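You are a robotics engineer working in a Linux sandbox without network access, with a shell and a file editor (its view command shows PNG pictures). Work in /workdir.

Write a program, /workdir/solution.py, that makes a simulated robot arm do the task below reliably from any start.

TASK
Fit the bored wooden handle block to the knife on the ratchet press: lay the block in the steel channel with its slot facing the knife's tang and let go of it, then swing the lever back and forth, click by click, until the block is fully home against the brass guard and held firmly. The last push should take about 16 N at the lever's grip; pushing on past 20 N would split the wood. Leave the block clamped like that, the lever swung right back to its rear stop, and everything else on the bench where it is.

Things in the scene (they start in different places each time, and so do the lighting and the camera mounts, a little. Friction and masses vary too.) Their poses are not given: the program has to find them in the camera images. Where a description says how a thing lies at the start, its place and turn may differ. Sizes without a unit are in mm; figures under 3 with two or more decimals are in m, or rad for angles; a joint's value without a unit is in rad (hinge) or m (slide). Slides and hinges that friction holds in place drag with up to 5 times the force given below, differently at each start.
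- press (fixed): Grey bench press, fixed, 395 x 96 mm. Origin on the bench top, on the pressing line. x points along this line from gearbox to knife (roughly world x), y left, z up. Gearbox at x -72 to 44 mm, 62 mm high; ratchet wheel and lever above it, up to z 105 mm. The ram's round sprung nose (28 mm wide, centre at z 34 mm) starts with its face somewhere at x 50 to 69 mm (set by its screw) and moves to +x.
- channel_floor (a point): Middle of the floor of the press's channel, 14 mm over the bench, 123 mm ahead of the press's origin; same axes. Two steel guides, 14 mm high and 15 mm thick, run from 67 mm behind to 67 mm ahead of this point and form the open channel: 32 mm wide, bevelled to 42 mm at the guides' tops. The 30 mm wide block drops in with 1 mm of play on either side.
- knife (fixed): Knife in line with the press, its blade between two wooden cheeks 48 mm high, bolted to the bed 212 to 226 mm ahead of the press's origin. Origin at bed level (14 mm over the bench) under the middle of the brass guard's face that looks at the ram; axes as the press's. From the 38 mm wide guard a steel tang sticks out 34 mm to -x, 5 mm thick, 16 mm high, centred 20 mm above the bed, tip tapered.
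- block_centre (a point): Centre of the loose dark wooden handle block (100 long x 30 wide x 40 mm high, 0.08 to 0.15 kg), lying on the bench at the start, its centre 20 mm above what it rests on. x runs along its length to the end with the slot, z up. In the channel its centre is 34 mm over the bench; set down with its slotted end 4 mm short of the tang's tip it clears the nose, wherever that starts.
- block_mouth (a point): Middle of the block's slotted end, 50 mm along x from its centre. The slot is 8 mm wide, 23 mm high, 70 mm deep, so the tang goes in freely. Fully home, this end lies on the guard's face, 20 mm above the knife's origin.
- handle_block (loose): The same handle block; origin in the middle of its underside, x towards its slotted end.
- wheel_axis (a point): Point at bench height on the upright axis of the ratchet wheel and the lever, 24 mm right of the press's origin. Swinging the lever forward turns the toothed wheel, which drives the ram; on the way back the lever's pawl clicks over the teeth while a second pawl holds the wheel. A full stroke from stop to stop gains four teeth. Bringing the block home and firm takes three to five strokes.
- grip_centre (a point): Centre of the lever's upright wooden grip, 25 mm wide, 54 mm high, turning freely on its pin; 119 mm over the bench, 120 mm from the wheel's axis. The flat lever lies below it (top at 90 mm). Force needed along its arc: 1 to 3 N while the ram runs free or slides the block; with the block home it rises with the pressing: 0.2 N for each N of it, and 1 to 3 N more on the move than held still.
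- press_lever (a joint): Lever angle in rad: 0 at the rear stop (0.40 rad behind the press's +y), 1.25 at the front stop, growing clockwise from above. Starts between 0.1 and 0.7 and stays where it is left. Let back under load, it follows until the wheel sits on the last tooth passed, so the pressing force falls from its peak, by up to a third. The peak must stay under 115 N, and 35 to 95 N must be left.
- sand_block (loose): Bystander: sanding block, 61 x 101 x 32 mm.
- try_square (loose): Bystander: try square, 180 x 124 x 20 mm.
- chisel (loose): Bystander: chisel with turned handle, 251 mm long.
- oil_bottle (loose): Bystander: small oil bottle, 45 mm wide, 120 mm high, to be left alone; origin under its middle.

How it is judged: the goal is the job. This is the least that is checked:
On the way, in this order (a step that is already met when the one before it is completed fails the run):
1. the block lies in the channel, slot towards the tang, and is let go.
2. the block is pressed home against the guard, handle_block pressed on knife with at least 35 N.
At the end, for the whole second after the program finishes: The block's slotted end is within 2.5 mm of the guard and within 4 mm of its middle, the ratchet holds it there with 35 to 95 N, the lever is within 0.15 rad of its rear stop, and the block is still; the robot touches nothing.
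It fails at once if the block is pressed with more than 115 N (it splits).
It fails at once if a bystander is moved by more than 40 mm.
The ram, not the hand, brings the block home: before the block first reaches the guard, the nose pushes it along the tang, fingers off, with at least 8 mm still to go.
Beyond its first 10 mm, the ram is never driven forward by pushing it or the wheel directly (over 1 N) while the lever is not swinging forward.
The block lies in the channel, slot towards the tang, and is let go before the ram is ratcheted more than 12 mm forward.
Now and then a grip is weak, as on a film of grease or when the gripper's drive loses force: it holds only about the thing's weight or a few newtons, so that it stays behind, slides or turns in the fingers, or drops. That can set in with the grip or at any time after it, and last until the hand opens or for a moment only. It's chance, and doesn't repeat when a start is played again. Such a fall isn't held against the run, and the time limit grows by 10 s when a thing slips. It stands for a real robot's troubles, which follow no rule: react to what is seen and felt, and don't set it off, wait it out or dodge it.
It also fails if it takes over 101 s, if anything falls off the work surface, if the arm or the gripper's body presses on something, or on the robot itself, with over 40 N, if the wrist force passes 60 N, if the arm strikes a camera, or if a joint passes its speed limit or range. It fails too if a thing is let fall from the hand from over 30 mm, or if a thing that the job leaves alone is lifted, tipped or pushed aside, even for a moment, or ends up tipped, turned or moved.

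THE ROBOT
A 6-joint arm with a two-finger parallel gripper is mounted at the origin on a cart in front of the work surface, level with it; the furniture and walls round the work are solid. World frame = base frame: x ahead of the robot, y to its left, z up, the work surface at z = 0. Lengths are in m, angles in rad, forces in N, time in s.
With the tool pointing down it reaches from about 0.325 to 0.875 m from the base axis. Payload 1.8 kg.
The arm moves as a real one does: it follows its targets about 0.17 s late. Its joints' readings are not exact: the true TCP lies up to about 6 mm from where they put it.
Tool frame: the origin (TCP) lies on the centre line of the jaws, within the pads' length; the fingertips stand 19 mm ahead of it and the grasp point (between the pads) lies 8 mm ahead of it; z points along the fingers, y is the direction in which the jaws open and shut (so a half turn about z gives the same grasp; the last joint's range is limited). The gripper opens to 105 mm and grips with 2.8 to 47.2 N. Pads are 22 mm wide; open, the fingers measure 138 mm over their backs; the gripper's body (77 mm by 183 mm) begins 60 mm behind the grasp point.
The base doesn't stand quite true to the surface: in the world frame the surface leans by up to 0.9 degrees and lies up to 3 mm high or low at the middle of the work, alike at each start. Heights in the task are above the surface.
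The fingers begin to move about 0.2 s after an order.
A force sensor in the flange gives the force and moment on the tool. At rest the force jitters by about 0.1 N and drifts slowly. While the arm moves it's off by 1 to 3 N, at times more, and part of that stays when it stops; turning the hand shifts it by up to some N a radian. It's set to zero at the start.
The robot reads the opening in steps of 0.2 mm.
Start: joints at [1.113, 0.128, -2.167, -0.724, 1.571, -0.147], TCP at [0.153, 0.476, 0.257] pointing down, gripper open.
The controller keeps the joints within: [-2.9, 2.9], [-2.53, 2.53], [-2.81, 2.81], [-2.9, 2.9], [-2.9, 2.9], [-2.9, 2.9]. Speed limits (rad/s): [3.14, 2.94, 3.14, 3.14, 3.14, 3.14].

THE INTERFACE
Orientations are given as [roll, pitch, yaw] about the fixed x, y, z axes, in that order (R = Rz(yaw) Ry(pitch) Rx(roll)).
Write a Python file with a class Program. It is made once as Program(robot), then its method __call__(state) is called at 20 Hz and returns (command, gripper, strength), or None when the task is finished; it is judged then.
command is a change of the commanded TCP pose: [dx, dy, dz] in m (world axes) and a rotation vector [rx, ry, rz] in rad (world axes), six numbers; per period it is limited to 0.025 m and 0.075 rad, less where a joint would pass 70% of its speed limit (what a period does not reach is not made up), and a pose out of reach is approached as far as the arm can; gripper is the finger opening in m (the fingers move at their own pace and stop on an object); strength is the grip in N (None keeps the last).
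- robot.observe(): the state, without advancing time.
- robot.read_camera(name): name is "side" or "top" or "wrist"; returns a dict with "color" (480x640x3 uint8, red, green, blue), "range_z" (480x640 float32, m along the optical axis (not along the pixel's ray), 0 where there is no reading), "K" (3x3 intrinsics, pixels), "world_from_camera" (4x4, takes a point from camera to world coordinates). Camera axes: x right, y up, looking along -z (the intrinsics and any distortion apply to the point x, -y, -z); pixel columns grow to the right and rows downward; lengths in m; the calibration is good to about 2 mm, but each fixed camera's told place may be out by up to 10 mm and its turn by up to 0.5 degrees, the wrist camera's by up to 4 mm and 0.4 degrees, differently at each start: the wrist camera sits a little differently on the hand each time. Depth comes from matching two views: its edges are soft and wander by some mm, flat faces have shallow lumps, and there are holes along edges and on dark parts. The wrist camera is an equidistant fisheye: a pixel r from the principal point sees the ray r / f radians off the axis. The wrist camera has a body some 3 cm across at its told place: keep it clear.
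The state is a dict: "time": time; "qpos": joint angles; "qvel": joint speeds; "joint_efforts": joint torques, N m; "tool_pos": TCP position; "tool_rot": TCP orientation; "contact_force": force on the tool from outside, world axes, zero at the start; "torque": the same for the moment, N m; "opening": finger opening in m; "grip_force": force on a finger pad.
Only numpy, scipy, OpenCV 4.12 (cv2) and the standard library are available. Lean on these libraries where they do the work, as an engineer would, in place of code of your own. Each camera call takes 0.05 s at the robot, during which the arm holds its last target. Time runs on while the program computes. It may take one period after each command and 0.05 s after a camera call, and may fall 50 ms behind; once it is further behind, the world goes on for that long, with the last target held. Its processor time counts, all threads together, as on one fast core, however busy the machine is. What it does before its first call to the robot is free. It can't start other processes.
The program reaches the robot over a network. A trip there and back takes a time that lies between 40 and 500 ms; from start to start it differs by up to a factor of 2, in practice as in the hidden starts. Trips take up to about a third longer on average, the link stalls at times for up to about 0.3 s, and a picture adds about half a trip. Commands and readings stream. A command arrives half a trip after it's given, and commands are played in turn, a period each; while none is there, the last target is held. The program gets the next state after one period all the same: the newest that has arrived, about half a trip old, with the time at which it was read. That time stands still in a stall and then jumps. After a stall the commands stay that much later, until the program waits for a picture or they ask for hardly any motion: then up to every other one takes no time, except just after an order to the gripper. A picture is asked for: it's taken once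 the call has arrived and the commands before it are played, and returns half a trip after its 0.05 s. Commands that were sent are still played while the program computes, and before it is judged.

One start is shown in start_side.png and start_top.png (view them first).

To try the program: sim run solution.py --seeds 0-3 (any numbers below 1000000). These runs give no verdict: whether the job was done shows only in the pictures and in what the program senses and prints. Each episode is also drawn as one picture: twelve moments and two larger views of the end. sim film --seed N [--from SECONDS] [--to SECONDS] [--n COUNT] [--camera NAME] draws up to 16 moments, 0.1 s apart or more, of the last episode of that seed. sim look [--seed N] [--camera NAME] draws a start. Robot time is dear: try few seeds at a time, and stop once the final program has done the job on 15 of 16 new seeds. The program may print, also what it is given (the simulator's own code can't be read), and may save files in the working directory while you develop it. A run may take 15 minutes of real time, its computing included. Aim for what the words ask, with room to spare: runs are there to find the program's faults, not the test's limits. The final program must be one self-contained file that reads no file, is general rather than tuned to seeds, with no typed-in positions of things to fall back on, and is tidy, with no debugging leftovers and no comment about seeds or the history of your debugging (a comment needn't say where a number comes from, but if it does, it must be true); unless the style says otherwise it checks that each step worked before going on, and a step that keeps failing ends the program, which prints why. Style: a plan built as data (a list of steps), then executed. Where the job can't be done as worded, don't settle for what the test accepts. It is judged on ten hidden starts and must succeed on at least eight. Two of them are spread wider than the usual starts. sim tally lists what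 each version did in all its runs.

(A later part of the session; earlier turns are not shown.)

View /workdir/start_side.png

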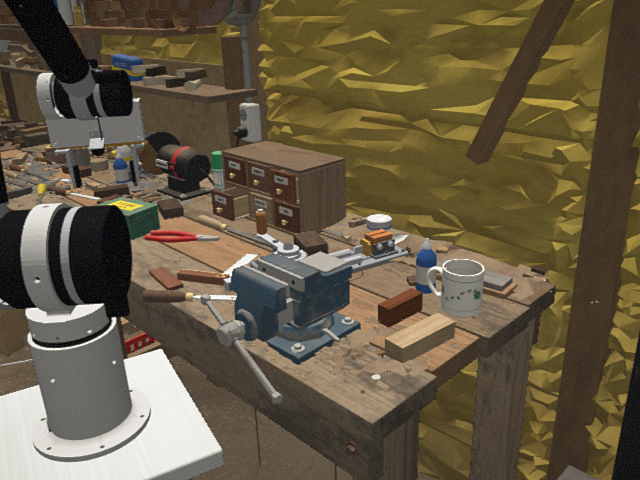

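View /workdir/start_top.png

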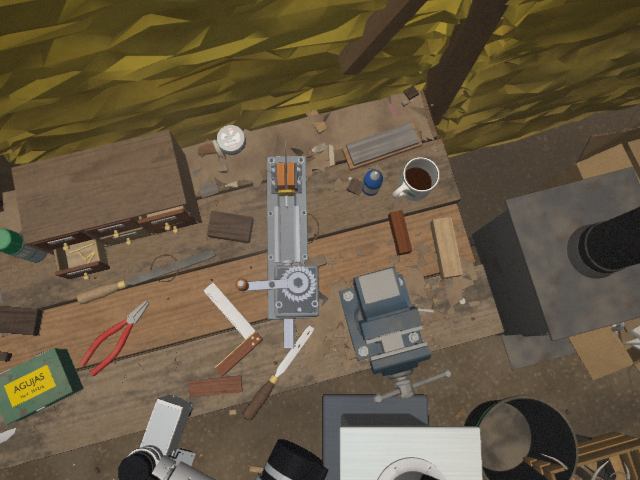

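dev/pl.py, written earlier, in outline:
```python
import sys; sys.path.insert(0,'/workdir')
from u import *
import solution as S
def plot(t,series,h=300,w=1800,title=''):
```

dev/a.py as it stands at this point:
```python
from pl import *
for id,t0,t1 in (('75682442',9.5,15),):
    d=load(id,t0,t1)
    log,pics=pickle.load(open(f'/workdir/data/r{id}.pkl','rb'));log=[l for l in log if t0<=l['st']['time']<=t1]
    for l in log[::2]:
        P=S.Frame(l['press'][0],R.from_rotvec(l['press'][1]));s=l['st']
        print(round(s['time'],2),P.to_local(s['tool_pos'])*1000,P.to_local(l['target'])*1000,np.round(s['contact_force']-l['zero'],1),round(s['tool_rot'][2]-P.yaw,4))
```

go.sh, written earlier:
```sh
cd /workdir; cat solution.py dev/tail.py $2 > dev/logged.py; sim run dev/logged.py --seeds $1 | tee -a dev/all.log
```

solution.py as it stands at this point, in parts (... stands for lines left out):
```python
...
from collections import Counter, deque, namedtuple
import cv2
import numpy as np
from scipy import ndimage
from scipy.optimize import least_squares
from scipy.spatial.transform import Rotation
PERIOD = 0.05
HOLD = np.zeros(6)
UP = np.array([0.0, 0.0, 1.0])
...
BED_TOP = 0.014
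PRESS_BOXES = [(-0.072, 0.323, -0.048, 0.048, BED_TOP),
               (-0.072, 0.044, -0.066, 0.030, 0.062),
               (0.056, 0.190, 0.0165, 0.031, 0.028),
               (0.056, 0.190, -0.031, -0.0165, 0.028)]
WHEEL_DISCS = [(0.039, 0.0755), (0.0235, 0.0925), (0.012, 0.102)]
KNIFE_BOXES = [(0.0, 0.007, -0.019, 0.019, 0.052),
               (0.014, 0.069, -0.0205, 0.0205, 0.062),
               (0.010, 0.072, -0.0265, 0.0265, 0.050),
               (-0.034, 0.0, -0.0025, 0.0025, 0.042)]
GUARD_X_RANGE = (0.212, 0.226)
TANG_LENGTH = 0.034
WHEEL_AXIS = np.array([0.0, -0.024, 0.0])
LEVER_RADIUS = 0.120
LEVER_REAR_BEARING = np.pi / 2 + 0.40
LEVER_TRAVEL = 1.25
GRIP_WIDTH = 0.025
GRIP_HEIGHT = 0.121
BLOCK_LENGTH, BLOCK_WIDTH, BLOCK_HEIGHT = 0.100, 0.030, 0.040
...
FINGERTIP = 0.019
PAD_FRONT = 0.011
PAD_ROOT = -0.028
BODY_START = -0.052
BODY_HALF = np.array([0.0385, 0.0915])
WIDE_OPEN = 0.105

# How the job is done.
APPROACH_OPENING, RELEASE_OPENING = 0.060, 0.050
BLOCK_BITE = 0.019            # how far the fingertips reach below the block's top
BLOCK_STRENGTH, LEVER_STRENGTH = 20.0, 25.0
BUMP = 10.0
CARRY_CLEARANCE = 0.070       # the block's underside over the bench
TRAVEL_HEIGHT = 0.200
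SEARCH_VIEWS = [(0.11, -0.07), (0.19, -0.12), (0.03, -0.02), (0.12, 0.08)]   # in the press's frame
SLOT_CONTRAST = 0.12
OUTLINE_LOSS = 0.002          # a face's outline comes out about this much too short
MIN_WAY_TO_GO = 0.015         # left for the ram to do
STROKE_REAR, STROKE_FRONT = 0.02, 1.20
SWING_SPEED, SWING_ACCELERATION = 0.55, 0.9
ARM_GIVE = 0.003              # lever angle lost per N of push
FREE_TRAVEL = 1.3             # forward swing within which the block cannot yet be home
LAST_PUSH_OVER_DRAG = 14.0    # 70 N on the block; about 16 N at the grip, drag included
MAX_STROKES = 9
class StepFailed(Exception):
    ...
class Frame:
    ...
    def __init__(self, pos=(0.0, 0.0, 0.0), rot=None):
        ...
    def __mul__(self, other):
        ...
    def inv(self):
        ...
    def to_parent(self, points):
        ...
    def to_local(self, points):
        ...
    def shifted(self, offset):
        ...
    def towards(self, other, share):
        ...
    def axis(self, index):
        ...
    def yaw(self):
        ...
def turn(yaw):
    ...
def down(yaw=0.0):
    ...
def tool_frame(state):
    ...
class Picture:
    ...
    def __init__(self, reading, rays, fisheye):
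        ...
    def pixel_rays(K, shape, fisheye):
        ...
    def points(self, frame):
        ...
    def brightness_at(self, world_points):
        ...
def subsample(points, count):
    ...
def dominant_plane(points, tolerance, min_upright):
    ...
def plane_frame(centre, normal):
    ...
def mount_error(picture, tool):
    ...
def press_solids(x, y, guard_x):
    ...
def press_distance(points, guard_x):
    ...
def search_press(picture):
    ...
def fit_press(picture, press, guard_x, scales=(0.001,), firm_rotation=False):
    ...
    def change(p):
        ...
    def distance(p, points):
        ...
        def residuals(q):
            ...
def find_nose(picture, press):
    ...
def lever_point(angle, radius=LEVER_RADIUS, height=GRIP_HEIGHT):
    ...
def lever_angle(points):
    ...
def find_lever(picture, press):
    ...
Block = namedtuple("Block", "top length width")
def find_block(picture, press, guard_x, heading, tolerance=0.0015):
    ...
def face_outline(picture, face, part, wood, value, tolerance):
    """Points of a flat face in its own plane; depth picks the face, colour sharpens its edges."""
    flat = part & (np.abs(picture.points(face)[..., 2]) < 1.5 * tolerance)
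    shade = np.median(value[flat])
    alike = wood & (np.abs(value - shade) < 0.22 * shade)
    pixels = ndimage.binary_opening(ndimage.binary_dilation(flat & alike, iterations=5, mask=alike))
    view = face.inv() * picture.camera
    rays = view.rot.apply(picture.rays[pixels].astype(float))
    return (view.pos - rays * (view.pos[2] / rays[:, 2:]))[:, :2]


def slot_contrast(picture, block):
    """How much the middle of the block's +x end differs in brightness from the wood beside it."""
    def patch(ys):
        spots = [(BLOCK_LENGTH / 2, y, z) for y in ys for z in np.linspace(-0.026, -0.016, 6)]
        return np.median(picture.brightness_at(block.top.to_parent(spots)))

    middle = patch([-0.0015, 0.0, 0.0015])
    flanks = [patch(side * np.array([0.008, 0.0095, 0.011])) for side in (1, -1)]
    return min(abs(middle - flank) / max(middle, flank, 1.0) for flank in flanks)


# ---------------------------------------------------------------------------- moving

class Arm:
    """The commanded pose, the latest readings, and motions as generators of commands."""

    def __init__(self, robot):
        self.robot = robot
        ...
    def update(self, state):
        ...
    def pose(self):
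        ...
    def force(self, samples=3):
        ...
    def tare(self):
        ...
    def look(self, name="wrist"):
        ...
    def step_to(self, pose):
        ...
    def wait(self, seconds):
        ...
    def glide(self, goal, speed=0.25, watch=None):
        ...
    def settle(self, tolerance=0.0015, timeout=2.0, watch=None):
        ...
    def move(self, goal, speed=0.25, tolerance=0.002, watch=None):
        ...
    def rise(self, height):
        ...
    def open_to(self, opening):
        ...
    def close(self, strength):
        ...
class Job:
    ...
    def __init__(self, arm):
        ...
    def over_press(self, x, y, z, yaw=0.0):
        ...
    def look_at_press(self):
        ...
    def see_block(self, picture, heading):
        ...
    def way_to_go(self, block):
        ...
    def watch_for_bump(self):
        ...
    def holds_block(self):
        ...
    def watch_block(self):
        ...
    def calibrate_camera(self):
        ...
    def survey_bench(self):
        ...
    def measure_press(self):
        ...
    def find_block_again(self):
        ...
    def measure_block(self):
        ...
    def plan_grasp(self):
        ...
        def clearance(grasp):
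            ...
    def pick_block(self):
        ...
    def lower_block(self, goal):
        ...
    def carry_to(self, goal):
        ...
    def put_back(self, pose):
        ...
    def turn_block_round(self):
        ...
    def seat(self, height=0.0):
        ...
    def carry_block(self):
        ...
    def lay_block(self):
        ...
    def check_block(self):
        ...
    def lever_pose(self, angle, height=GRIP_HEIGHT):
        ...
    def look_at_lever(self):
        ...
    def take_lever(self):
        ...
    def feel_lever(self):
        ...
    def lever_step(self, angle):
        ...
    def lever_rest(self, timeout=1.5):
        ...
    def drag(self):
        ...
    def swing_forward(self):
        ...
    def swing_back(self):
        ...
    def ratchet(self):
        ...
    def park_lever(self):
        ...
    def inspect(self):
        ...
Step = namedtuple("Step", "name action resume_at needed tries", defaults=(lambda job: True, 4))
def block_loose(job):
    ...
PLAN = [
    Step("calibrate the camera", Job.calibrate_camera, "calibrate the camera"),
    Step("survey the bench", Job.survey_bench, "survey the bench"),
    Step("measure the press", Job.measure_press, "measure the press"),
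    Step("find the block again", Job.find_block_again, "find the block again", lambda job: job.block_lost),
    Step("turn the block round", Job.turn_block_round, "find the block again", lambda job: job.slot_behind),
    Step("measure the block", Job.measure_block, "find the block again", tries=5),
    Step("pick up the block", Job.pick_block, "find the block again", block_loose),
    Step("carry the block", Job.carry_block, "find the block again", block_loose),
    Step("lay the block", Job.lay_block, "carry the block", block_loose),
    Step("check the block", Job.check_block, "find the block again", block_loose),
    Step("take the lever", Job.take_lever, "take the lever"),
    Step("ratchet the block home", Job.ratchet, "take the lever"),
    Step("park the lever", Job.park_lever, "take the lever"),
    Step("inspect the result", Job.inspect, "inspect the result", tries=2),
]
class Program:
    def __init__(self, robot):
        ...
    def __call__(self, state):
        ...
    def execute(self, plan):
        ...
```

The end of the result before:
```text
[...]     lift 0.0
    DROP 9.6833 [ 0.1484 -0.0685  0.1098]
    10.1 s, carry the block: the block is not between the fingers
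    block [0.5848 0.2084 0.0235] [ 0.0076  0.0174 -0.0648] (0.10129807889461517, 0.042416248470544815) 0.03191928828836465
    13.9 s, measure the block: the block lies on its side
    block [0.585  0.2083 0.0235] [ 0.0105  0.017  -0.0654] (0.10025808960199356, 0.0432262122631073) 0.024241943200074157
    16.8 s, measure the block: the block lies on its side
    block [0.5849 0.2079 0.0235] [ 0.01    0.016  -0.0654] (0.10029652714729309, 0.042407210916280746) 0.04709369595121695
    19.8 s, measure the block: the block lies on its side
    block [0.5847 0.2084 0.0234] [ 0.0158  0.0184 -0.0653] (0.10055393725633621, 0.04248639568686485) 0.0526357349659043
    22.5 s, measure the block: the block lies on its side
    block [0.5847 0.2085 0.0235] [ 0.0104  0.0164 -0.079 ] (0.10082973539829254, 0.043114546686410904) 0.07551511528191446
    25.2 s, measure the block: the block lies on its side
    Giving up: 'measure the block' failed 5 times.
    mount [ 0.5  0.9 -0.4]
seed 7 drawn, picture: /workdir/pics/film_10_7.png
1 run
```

```bash
cd /workdir; bash dev/go.sh 8-15 | grep -v -E "stroke [123] |picture"
```

```text
seed 8: ran (54.45 s, 0.31 s of it while the program computed)
  peaks (forces smoothed over 0.04 s; joint_speed as a share of its limit): {'wrist_N': 26.17, 'joint_speed': 0.32}
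  printed:
    ID 385717867
    block [0.5765 0.0428 0.032 ] [ 0.0119  0.0136 -0.0988] (0.09930005669593811, 0.030552299693226814) 0.5657736499940811
    grasp [-0.0001  0.0001 -0.    ] 0.015 0.015
    lift 0.0
    held [-0.0002  0.0001  0.0011] [ 0.0006 -0.0008  0.0008] (0.09937862306833267, 0.029668264091014862)
    short 0.002688474126935314 [ 0.0092 -0.0089  0.1685]
    to go 0.04151680123564207 0.22108282716425767 0.06384118
    stroke 4 1.019916896380865 16.22557860333343 1.9904087205004475 True
    park -0.002499999999999999 (np.float64(0.013743870699717942), np.float64(-2.198412636788732))
    parked 0.03174986767354312
    end gap 0.0008050222622654618
    Done: the block is home and clamped, the lever is at its rear stop.
    mount [ 1.   1.1 -0.2]
seed 9: ran (50.62 s, 0.32 s of it while the program computed)
  peaks (forces smoothed over 0.04 s; joint_speed as a share of its limit): {'wrist_N': 44.53, 'joint_speed': 0.35}
  printed:
    ID 385730056
    block [0.603  0.0667 0.0342] [0.0106 0.0048 0.322 ] (0.09956718981266022, 0.030768828466534615) 0.276840302697636
    grasp [-0.      0.0001 -0.    ] 0.015 0.015
    lift 0.0
    held [-0.0014 -0.0001  0.0014] [0.0002 0.0022 0.0039] (0.09935293346643448, 0.02956039272248745)
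    short 0.002128944116964826 [0.3322 0.231  0.0458]
    to go 0.04010495167952775 0.2135048772986956 0.061884068
    stroke 4 0.9003971407076308 16.73335698093944 2.452184922455405 True
    park 0.002000000000000001 (np.float64(0.014770293808515689), np.float64(-2.050091378229921))
    parked 0.032453020716822434
    end gap -0.004613322433564507
    Done: the block is home and clamped, the lever is at its rear stop.
    mount [-0.2 -2.  -1.2]
seed 10: ran (53.07 s, 0.28 s of it while the program computed)
  peaks (forces smoothed over 0.04 s; joint_speed as a share of its limit): {'wrist_N': 35.8, 'joint_speed': 0.31}
  printed:
    ID 385927582
    block [0.6107 0.0609 0.0321] [0.0103 0.0119 0.1107] (0.09973504394292831, 0.032485101372003555) 0.46872745916200004
    grasp [-0.0001  0.0001 -0.    ] 0.015 0.015
    lift 0.0
    held [-0.0007 -0.0002  0.0013] [ 0.0027 -0.0007 -0.0193] (0.09945026785135269, 0.02983514964580536)
    short 0.0025003528428566655 [-0.4398 -1.1815  0.0522]
    to go 0.04101969778508403 0.21604064139390597 0.05764022
    stroke 4 1.1108426572074874 17.495107182575886 2.844124541982022 True
    park -0.002499999999999999 (np.float64(0.012862665792300554), np.float64(-5.9091349500084585))
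    parked 0.03498554025362431
    end gap 0.0003696249913154731
    Done: the block is home and clamped, the lever is at its rear stop.
    mount [ 2.4  1.8 -2.5]
seed 11: ran (54.37 s, 0.38 s of it while the program computed)
  peaks (forces smoothed over 0.04 s; joint_speed as a share of its limit): {'wrist_N': 30.13, 'joint_speed': 0.31}
  printed:
    ID 385864484
    block [0.5942 0.1259 0.033 ] [0.0088 0.0069 0.2331] (0.10412691533565521, 0.03155834600329399) 0.026337270536321962
    5.1 s, measure the block: there is no slot in the block's far end
    block [0.5927 0.1253 0.033 ] [0.0066 0.0094 0.234 ] (0.10149088501930237, 0.032322727143764496) 0.23728883852947397
    grasp [-0.0001  0.0001 -0.    ] 0.015 0.015
    lift 0.0
    held [-0.0006  0.0001  0.0013] [-0.003   0.0028  0.0063] (0.10005020350217819, 0.029634928330779076)
    short 0.002910068806799034 [ 0.3137 -0.3158  0.4336]
    to go 0.041347996624966674 0.22506171644277856 0.066209584
    stroke 4 0.8389222261348523 16.4190952752847 2.539592091485245 True
    park 0.0005000000000000009 (np.float64(0.014046012635424932), np.float64(-1.0709796513128487))
    parked 0.03272137431407609
    end gap 0.0010579772767792123
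    Done: the block is home and clamped, the lever is at its rear stop.
    mount [ 3.2 -1.4 -2. ]
seed 12: ran (64.68 s, 0.33 s of it while the program computed)
  peaks (forces smoothed over 0.04 s; joint_speed as a share of its limit): {'wrist_N': 48.34, 'joint_speed': 0.5}
  printed:
    ID 441862772
    block [0.5895 0.0495 0.0333] [0.023  0.0075 0.651 ] (0.09873845428228378, 0.029985882341861725) 0.5446109535714536
    grasp [ 0.      0.0002 -0.    ] 0.015 0.015
    lift 0.0
    held [-0.0008 -0.0003  0.0014] [0.0017 0.0019 0.0023] (0.09906972199678421, 0.029539335519075394)
    short 0.0028660659767992362 [ 0.0171 -0.2215  0.3524]
    to go 0.04156701244955892 0.21330215327544325 0.052842703
    stroke 4 1.1526059362604042 16.407296343808035 3.2625895668943543 False
    42.6 s, ratchet the block home: the lever binds
    stroke 5 0.4600070310922124 16.82523707350234 3.2625895668943543 True
    park -0.019 (np.float64(0.013656659488866962), np.float64(-2.6891594219092063))
    parked 0.037601216228613565
    end gap -0.0007732986672496917
    Done: the block is home and clamped, the lever is at its rear stop.
    mount [-1.7 -0.4  2. ]
seed 13: ran (51.48 s, 0.33 s of it while the program computed)
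  peaks (forces smoothed over 0.04 s; joint_speed as a share of its limit): {'wrist_N': 37.53, 'joint_speed': 0.48}
  printed:
    ID 443274675
    block [0.6156 0.0965 0.0332] [0.0209 0.0042 0.6722] (0.09963064640760422, 0.03131597489118576) 0.40468232190383907
    grasp [0.     0.0003 0.005 ] 0.015 0.013226577540098788
    lift 0.0
    held [-0.0017 -0.      0.0065] [ 0.0011  0.0051 -0.0034] (0.0992572084069252, 0.029554350301623344)
    short 0.002885276841506758 [-0.292  -1.9842  0.255 ]
    to go 0.03939069480376421 0.21298955374006423 0.06505872
    stroke 4 0.6774751220170783 15.94810422970656 1.5347795133995104 True
    park 0.0005000000000000009 (np.float64(0.014345758774194639), np.float64(-1.7475194273186543))
    parked 0.03286344217129416
    end gap -0.0008612218427997836
    Done: the block is home and clamped, the lever is at its rear stop.
    mount [-0.2 -2.6  1.2]
seed 14: ran (58.16 s, 0.31 s of it while the program computed)
  peaks (forces smoothed over 0.04 s; joint_speed as a share of its limit): {'wrist_N': 28.05, 'joint_speed': 0.32}
  printed:
    ID 443565615
    block [0.5722 0.0651 0.0339] [ 0.0107  0.01   -0.1909] (0.09909185022115707, 0.0300741046667099) 0.380093364073684
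    grasp [-0.0001  0.0001 -0.    ] 0.015 0.015
    lift 0.0
    held [-0.0006 -0.0003  0.0021] [0.0007 0.0013 0.0011] (0.0991358608007431, 0.029576115310192108)
    short 0.0029407024449220965 [ 0.0931 -1.7502  0.6532]
    to go 0.04086399809093656 0.22074659194988985 0.05765926
    stroke 4 1.1686776324404455 14.377159757836091 2.6814754666261447 False
    stroke 5 0.5612655920809304 16.99713191582414 2.6814754666261447 True
    park -0.017499999999999998 (np.float64(0.011821711549959035), np.float64(-5.7995771223118515))
    parked 0.03395469460743268
    end gap -0.0009515829802772685
    Done: the block is home and clamped, the lever is at its rear stop.
    mount [ 1.4 -1.7  0.3]
seed 15: ran (57.05 s, 0.29 s of it while the program computed)
  peaks (forces smoothed over 0.04 s; joint_speed as a share of its limit): {'wrist_N': 30.68, 'joint_speed': 0.32}
  printed:
    ID 444230956
    block [0.5778 0.0451 0.0349] [ 0.0224  0.0184 -0.0883] (0.10028089582920074, 0.029606042429804802) 0.4185815208624116
    grasp [-0.0002  0.0002 -0.    ] 0.015 0.015
    lift 0.0
    held [ 0.0007 -0.0003  0.0014] [0.0009 0.0011 0.0074] (0.09956181049346924, 0.029801873490214348)
    short 0.0025796694340882997 [ 0.0714  0.0874 -0.2238]
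    to go 0.040727228095566795 0.22546333286919593 0.06437905
    stroke 4 1.1583176428627264 11.198792059354233 2.2313973784454646 False
    stroke 5 0.7170459572336985 16.190077022368577 2.2313973784454646 True
    park -0.002499999999999999 (np.float64(0.01145147292189419), np.float64(-3.1331909344758033))
    parked 0.03125244246369682
    end gap 0.00036120255168738125
    Done: the block is home and clamped, the lever is at its rear stop.
    mount [-0.5  3.  -0.5]
8 run
```

```bash
cd /workdir/dev; python3 pl.py 441862772 17 62; cat > a.py <<'E'
from pl import *
a=load('385864484')['pics'];b=load('385730056')['pics']
ims=[a[3][1]['color'][150:390,200:400],a[4][1]['color'][150:390,200:400],b[-1][1]['color'][60:300,220:420],b[3][1]['color'][150:390,200:400]]
cv2.imwrite('m2.png',cv2.resize(np.hstack(ims)[...,::-1],None,fx=2.4,fy=2.4,interpolation=cv2.INTER_CUBIC))
E
python3 a.py
```

View /workdir/dev/m.png

View /workdir/dev/m2.png

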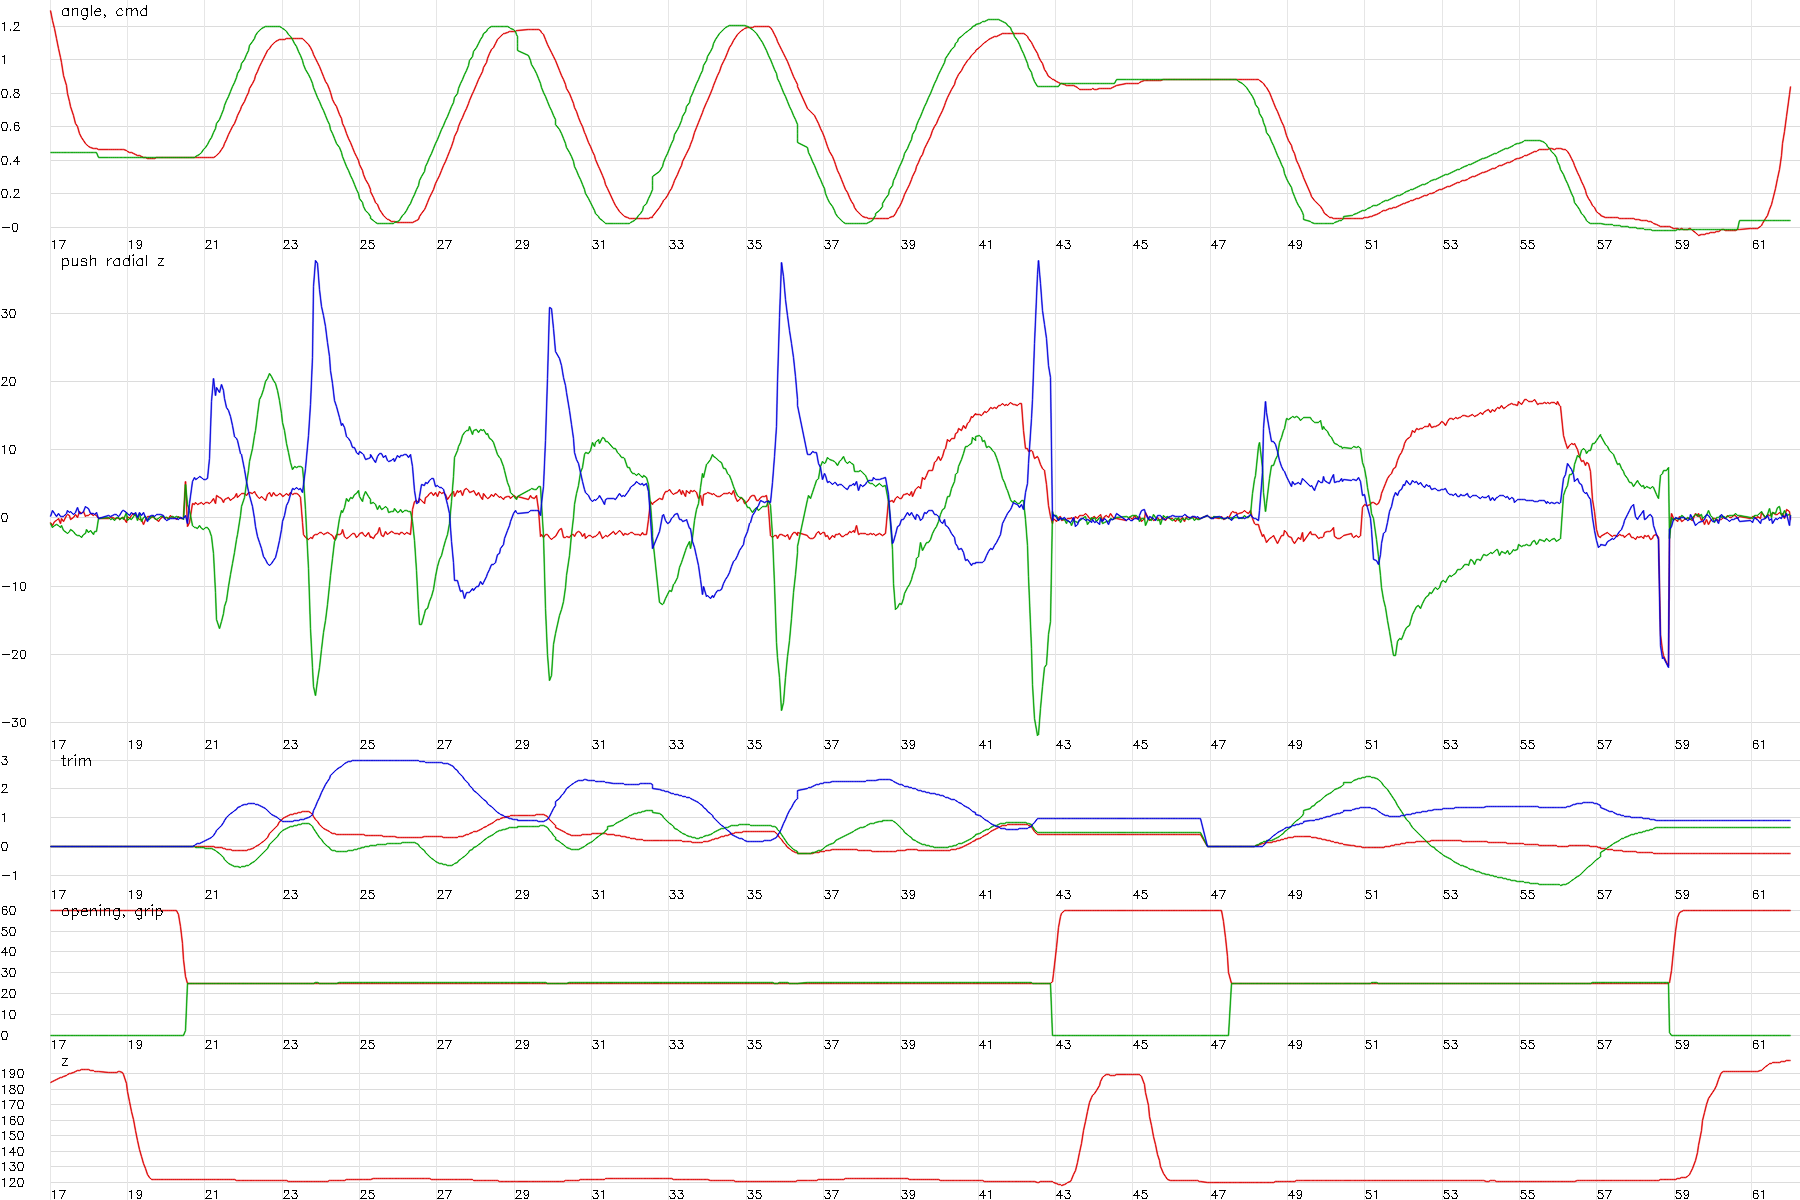

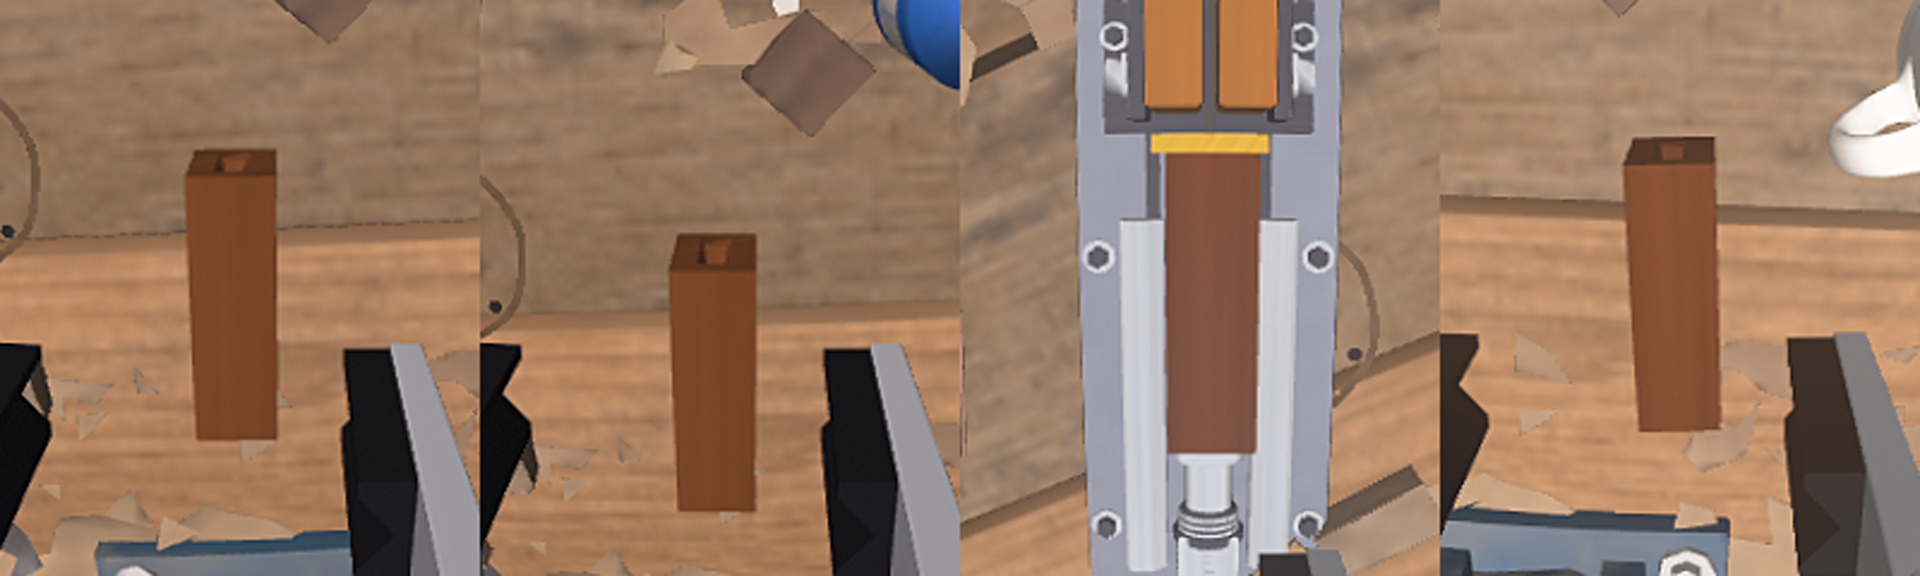

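```bash
cd /workdir; python3 - <<'E'
s=open('solution.py').read()
s=s.replace("< 0.22 * shade","< 0.13 * shade").replace("iterations=5, mask=alike","iterations=4, mask=alike")
a=s.index('    def patch(ys)');b=s.index('# ---------------------------------------------------------------------------- moving')
s=s[:a]+'''    def patch(x, ys):
        spots = [(x, y, z) for y in ys for z in np.linspace(-0.026, -0.016, 6)]
        return np.median(picture.brightness_at(block.top.to_parent(spots)))

    def contrast(x):
        middle = patch(x, [-0.0015, 0.0, 0.0015])
        flanks = [patch(x, side * np.array([0.008, 0.0095, 0.011])) for side in (1, -1)]
        return min(abs(middle - flank) / max(middle, flank, 1.0) for flank in flanks)

    return max(contrast(BLOCK_LENGTH / 2 + shift) for shift in (-0.003, -0.0015, 0.0, 0.0015))


'''+s[b:]
s=s.replace("BLOCK_STRENGTH, LEVER_STRENGTH = 20.0, 25.0","BLOCK_STRENGTH, LEVER_STRENGTH = 20.0, 15.0")
open('solution.py','w').write(s)
E
cd dev; cat > off.py <<'E'
from pl import *
import glob,re
txt=open('all.log').read()
for seed,id in re.findall(r'seed (\d+): ran.*?ID (\d+)',txt,re.S):
    if len(sys.argv)>1 and seed not in sys.argv[1:]: continue
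    log,pics=pickle.load(open(f'../data/r{id}.pkl','rb'))
    rays={}
    def pic(i):
        n,c,st=pics[i];f=n=='wrist'
        if n not in rays: rays[n]=S.Picture.pixel_rays(c['K'],(480,640),f)
        p=S.Picture(c,rays[n],f)
        if f and i: p.tool=p.camera*told.inv();p.camera=p.tool*mount
        return p
    p=pic(0);T=S.tool_frame(pics[0][2]);told=T.inv()*p.camera;mount=told.shifted(S.mount_error(p,T))
    P=S.search_press(pic(1));P0=P;P,g=S.fit_press(pic(2),P,.219,(.004,.001));P1=P;g1=g
    print(seed,id,'coarse err',(P.inv()*P0).pos*1e3,round((P.inv()*P0).yaw,3),'g',round(g*1e3,1))
    for i in range(3,len(pics)):
        p=pic(i)
        try:
            Q,h=S.fit_press(p,P,g,firm_rotation=True)
        except S.StepFailed as e: print('  ',i,e);continue
        b=S.find_block(p,Q,h,Q.yaw);D=P1.inv()*Q
        o=f'   {i} dP {np.round(D.to_parent([.13,0,.014])*1e3-[130,0,14],1)} {D.yaw:.4f} guard {(D.to_parent([h,0,0])[0]-g1)*1e3:.1f}'
        if b: t=Q.inv()*b.top;o+=f' L {b.length*1e3:.1f} W {b.width*1e3:.1f} gap {(h-t.pos[0]-.05)*1e3:.1f} y {t.pos[1]*1e3:.1f} slot {S.slot_contrast(p,b):.2f}'
        if i in (3,4,5,len(pics)-1): print(o)
        if i>3: P,g=Q,h
E
python3 off.py 1 2 4 8 9 10 11 12 13 14 15; cd ..; bash dev/go.sh 12
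```

```text
1 75429456 coarse err [-8.2057  9.6553 -0.5548] 0.023 g 217.4
   3 dP [-0.3  0.1  1.1] -0.0016 guard -1.5 L 99.0 W 31.9 gap 32.7 y -216.0 slot 0.39
   4 dP [ 0.4 -0.2  0.1] -0.0001 guard 0.1 L 99.6 W 29.6 gap 41.4 y 0.0 slot 0.38
   5 dP [ 0.2 -0.3  0. ] -0.0005 guard 0.0 L 98.1 W 28.3 gap 41.2 y 1.0 slot 0.24
   8 dP [ 0.1 -0.   0. ] -0.0016 guard -0.4 L 97.0 W 28.1 gap 0.2 y -0.2 slot 0.03
2 75447996 coarse err [12.6087  3.6357  7.5199] -0.017 g 222.9
   3 dP [0.1 1.2 0.3] 0.0001 guard -0.8 L 99.5 W 29.4 gap 82.3 y -159.6 slot 0.44
   4 dP [0.4 0.2 0.2] 0.0001 guard -1.0 L 99.5 W 29.5 gap 40.9 y -0.7 slot 0.59
   5 dP [0.5 0.1 0. ] 0.0002 guard -0.8 L 98.4 W 28.8 gap 41.6 y 0.3 slot 0.47
   8 dP [ 0.2 -0.4 -0. ] 0.0034 guard -1.0 L 98.2 W 28.7 gap 0.9 y 0.5 slot 0.03
4 75682442 coarse err [-4.1141  1.4987  0.0128] -0.019 g 225.8
   3 dP [-0.6 -0.3  1.1] -0.0001 guard -1.1 L 98.3 W 30.1 gap 16.7 y -227.6 slot 0.48
   4 dP [ 0.5 -0.4  0.1] 0.0000 guard 0.4 L 98.9 W 29.3 gap 41.4 y 0.1 slot 0.49
   5 dP [ 0.8 -0.4 -0. ] 0.0002 guard 0.5 L 98.3 W 28.3 gap 40.2 y -0.5 slot 0.24
   8 dP [0.8 0.1 0. ] 0.0014 guard -0.3 L 97.3 W 28.5 gap 0.2 y -1.0 slot 0.05
8 385717867 coarse err [ 3.5536 -8.734   4.5086] 0.007 g 221.8
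   3 dP [ 0.8  1.  -0. ] -0.0007 guard 0.1 L 99.0 W 30.3 gap 90.7 y -231.2 slot 0.57
   4 dP [0.3 0.2 0.1] -0.0000 guard 0.0 L 99.3 W 29.5 gap 41.1 y -0.4 slot 0.58
   5 dP [ 0.6  0.  -0. ] -0.0001 guard -0.0 L 98.7 W 28.5 gap 41.9 y 0.1 slot 0.51
   8 dP [ 0.5  0.1 -0.1] 0.0007 guard 0.1 L 97.8 W 28.8 gap 1.2 y -0.5 slot 0.02
9 385730056 coarse err [ 9.2094 -0.1098 -2.6344] 0.012 g 214.8
   3 dP [0.  0.1 0.4] -0.0006 guard -1.9 L 99.2 W 30.8 gap -4.9 y -206.6 slot 0.28
   4 dP [-0.1 -0.4 -0.3] -0.0000 guard -0.2 L 99.0 W 29.3 gap 42.0 y -0.2 slot 0.28
   5 dP [ 0.8 -0.  -0.1] -0.0003 guard -0.5 L 97.1 W 27.5 gap 40.1 y -1.2 slot 0.23
   8 dP [ 0.3 -0.2 -0. ] -0.0003 guard -0.5 L 87.7 W 27.4 gap -4.2 y -1.3 slot 0.01
10 385927582 coarse err [-3.1902  0.3349  3.3114] -0.008 g 217.1
   3 dP [-0.6 -0.1  1.2] -0.0001 guard -2.0 L 98.0 W 30.9 gap 5.7 y -186.0 slot 0.50
   4 dP [-0.1 -0.4  0. ] 0.0001 guard -0.5 L 99.3 W 29.7 gap 41.1 y 0.2 slot 0.49
   5 dP [ 0.4 -0.3 -0. ] 0.0001 guard -0.7 L 98.3 W 28.9 gap 41.3 y 0.4 slot 0.45
   8 dP [ 0.  -0.4  0. ] 0.0010 guard -0.9 L 97.2 W 28.9 gap 0.8 y 0.1 slot 0.01
11 385864484 coarse err [-8.5614  1.414  -1.2113] -0.006 g 225.9
   3 dP [ 0.5  0.8 -0.5] 0.0002 guard -0.9 L 99.1 W 30.8 gap 46.7 y -157.3 slot 0.27
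   4 dP [ 0.4  0.5 -0.5] 0.0003 guard -0.9 L 99.6 W 30.6 gap 46.6 y -157.3 slot 0.27
   5 dP [ 0.7  0.4 -0.2] 0.0005 guard -0.4 L 99.3 W 29.3 gap 41.1 y -0.5 slot 0.29
   9 dP [ 0.4 -0.1 -0.1] 0.0039 guard 0.3 L 98.4 W 28.7 gap 1.1 y 0.5 slot 0.02
12 441862772 coarse err [3.2226 4.3088 0.5211] 0.008 g 213.5
   3 dP [ 0.4 -0.3  1.3] -0.0001 guard -1.3 L 97.4 W 29.4 gap -28.7 y -229.7 slot 0.57
   4 dP [ 0.4 -0.7 -0.3] 0.0000 guard 0.3 L 99.0 W 29.3 gap 41.8 y 0.7 slot 0.58
   5 dP [ 0.5 -0.2 -0.1] -0.0001 guard 0.3 L 97.3 W 28.1 gap 41.9 y -0.6 slot 0.53
   9 dP [ 0.9 -0.3  0. ] 0.0005 guard -1.1 L 97.2 W 28.4 gap -0.8 y -0.5 slot 0.01
13 443274675 coarse err [15.2005  3.3521  8.5535] 0.001 g 213.4
   3 dP [ 0.1  0.8 -0. ] -0.0004 guard -0.8 L 99.5 W 30.9 gap 6.2 y -157.9 slot 0.44
   4 dP [-0.3  0.3 -0.5] -0.0001 guard -0.2 L 99.0 W 29.3 gap 42.4 y -0.4 slot 0.41
   5 dP [ 0.   0.2 -0.2] -0.0001 guard -0.3 L 97.8 W 28.2 gap 40.7 y -0.6 slot 0.39
   8 dP [ 0.5  0.4 -0.2] 0.0002 guard -1.2 L 97.3 W 28.4 gap -0.5 y -1.2 slot 0.03
14 443565615 coarse err [-0.262   9.2366 -1.1606] 0.013 g 220.7
   3 dP [ 0.3 -0.8  1.5] -0.0003 guard 0.2 L 98.4 W 29.4 gap 98.6 y -209.6 slot 0.44
   4 dP [ 0.3 -0.2 -0.3] 0.0001 guard 0.2 L 98.8 W 29.4 gap 42.0 y 0.8 slot 0.45
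   5 dP [ 0.4 -0.4 -0.1] 0.0002 guard 0.4 L 96.9 W 27.8 gap 40.9 y 0.8 slot 0.33
   8 dP [ 0.1 -0.1  0.1] 0.0002 guard -1.0 L 97.2 W 27.8 gap -0.6 y 0.6 slot 0.06
15 444230956 coarse err [ 5.4368  1.3166 -3.6021] -0.005 g 225.8
   3 dP [0.4 0.2 1.4] -0.0005 guard 0.7 L 99.0 W 28.9 gap 63.0 y -204.2 slot 0.45
   4 dP [ 1.  -0.4  0.2] 0.0000 guard 1.0 L 99.2 W 29.6 gap 41.1 y 0.2 slot 0.47
   5 dP [ 0.5 -0.2 -0. ] 0.0001 guard 0.2 L 98.5 W 28.4 gap 41.4 y 0.4 slot 0.26
   8 dP [ 0.  -0.2  0. ] 0.0009 guard 0.2 L 97.2 W 28.5 gap 0.7 y 0.5 slot 0.02
seed 12: ran (59.68 s, 0.28 s of it while the program computed)
  peaks (forces smoothed over 0.04 s; joint_speed as a share of its limit): {'wrist_N': 30.31, 'joint_speed': 0.49}
  printed:
    ID 566661289
    block [0.5895 0.0498 0.0332] [0.0199 0.0076 0.6373] (0.09772609174251556, 0.029971985146403313) 0.5726886760715715
    grasp [-0.      0.0002 -0.    ] 0.015 0.015
    lift 0.0
    held [-0.0009 -0.0002  0.0014] [ 0.0047  0.0012 -0.0092] (0.09889601171016693, 0.029386863112449646)
    short 0.0024818110651405336 [-0.113  -0.4019  0.3022]
    to go 0.04187588329895027 0.21318841525007629 0.05260304
    stroke 1 1.1207368219939957 3.3550666828509432 3.5173236796562737 False
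    stroke 2 1.164023239352146 3.0914150091017403 2.9330347485446637 False
    stroke 3 1.192224378465084 2.5537765930762486 2.9330347485446637 False
    stroke 4 1.1794539678390508 16.74695512881577 2.9330347485446637 False
    stroke 5 0.438538333061548 17.169833608272302 2.9330347485446637 True
    park -0.03700000000000001 (np.float64(0.02743189863939688), np.float64(-6.581960969386476))
    parked 0.03193681987757369
    end gap -8.890893574424463e-05
    Done: the block is home and clamped, the lever is at its rear stop.
    mount [-1.7 -0.4  2. ]
seed 12 drawn, picture: /workdir/pics/film_19_12.png
1 run
```

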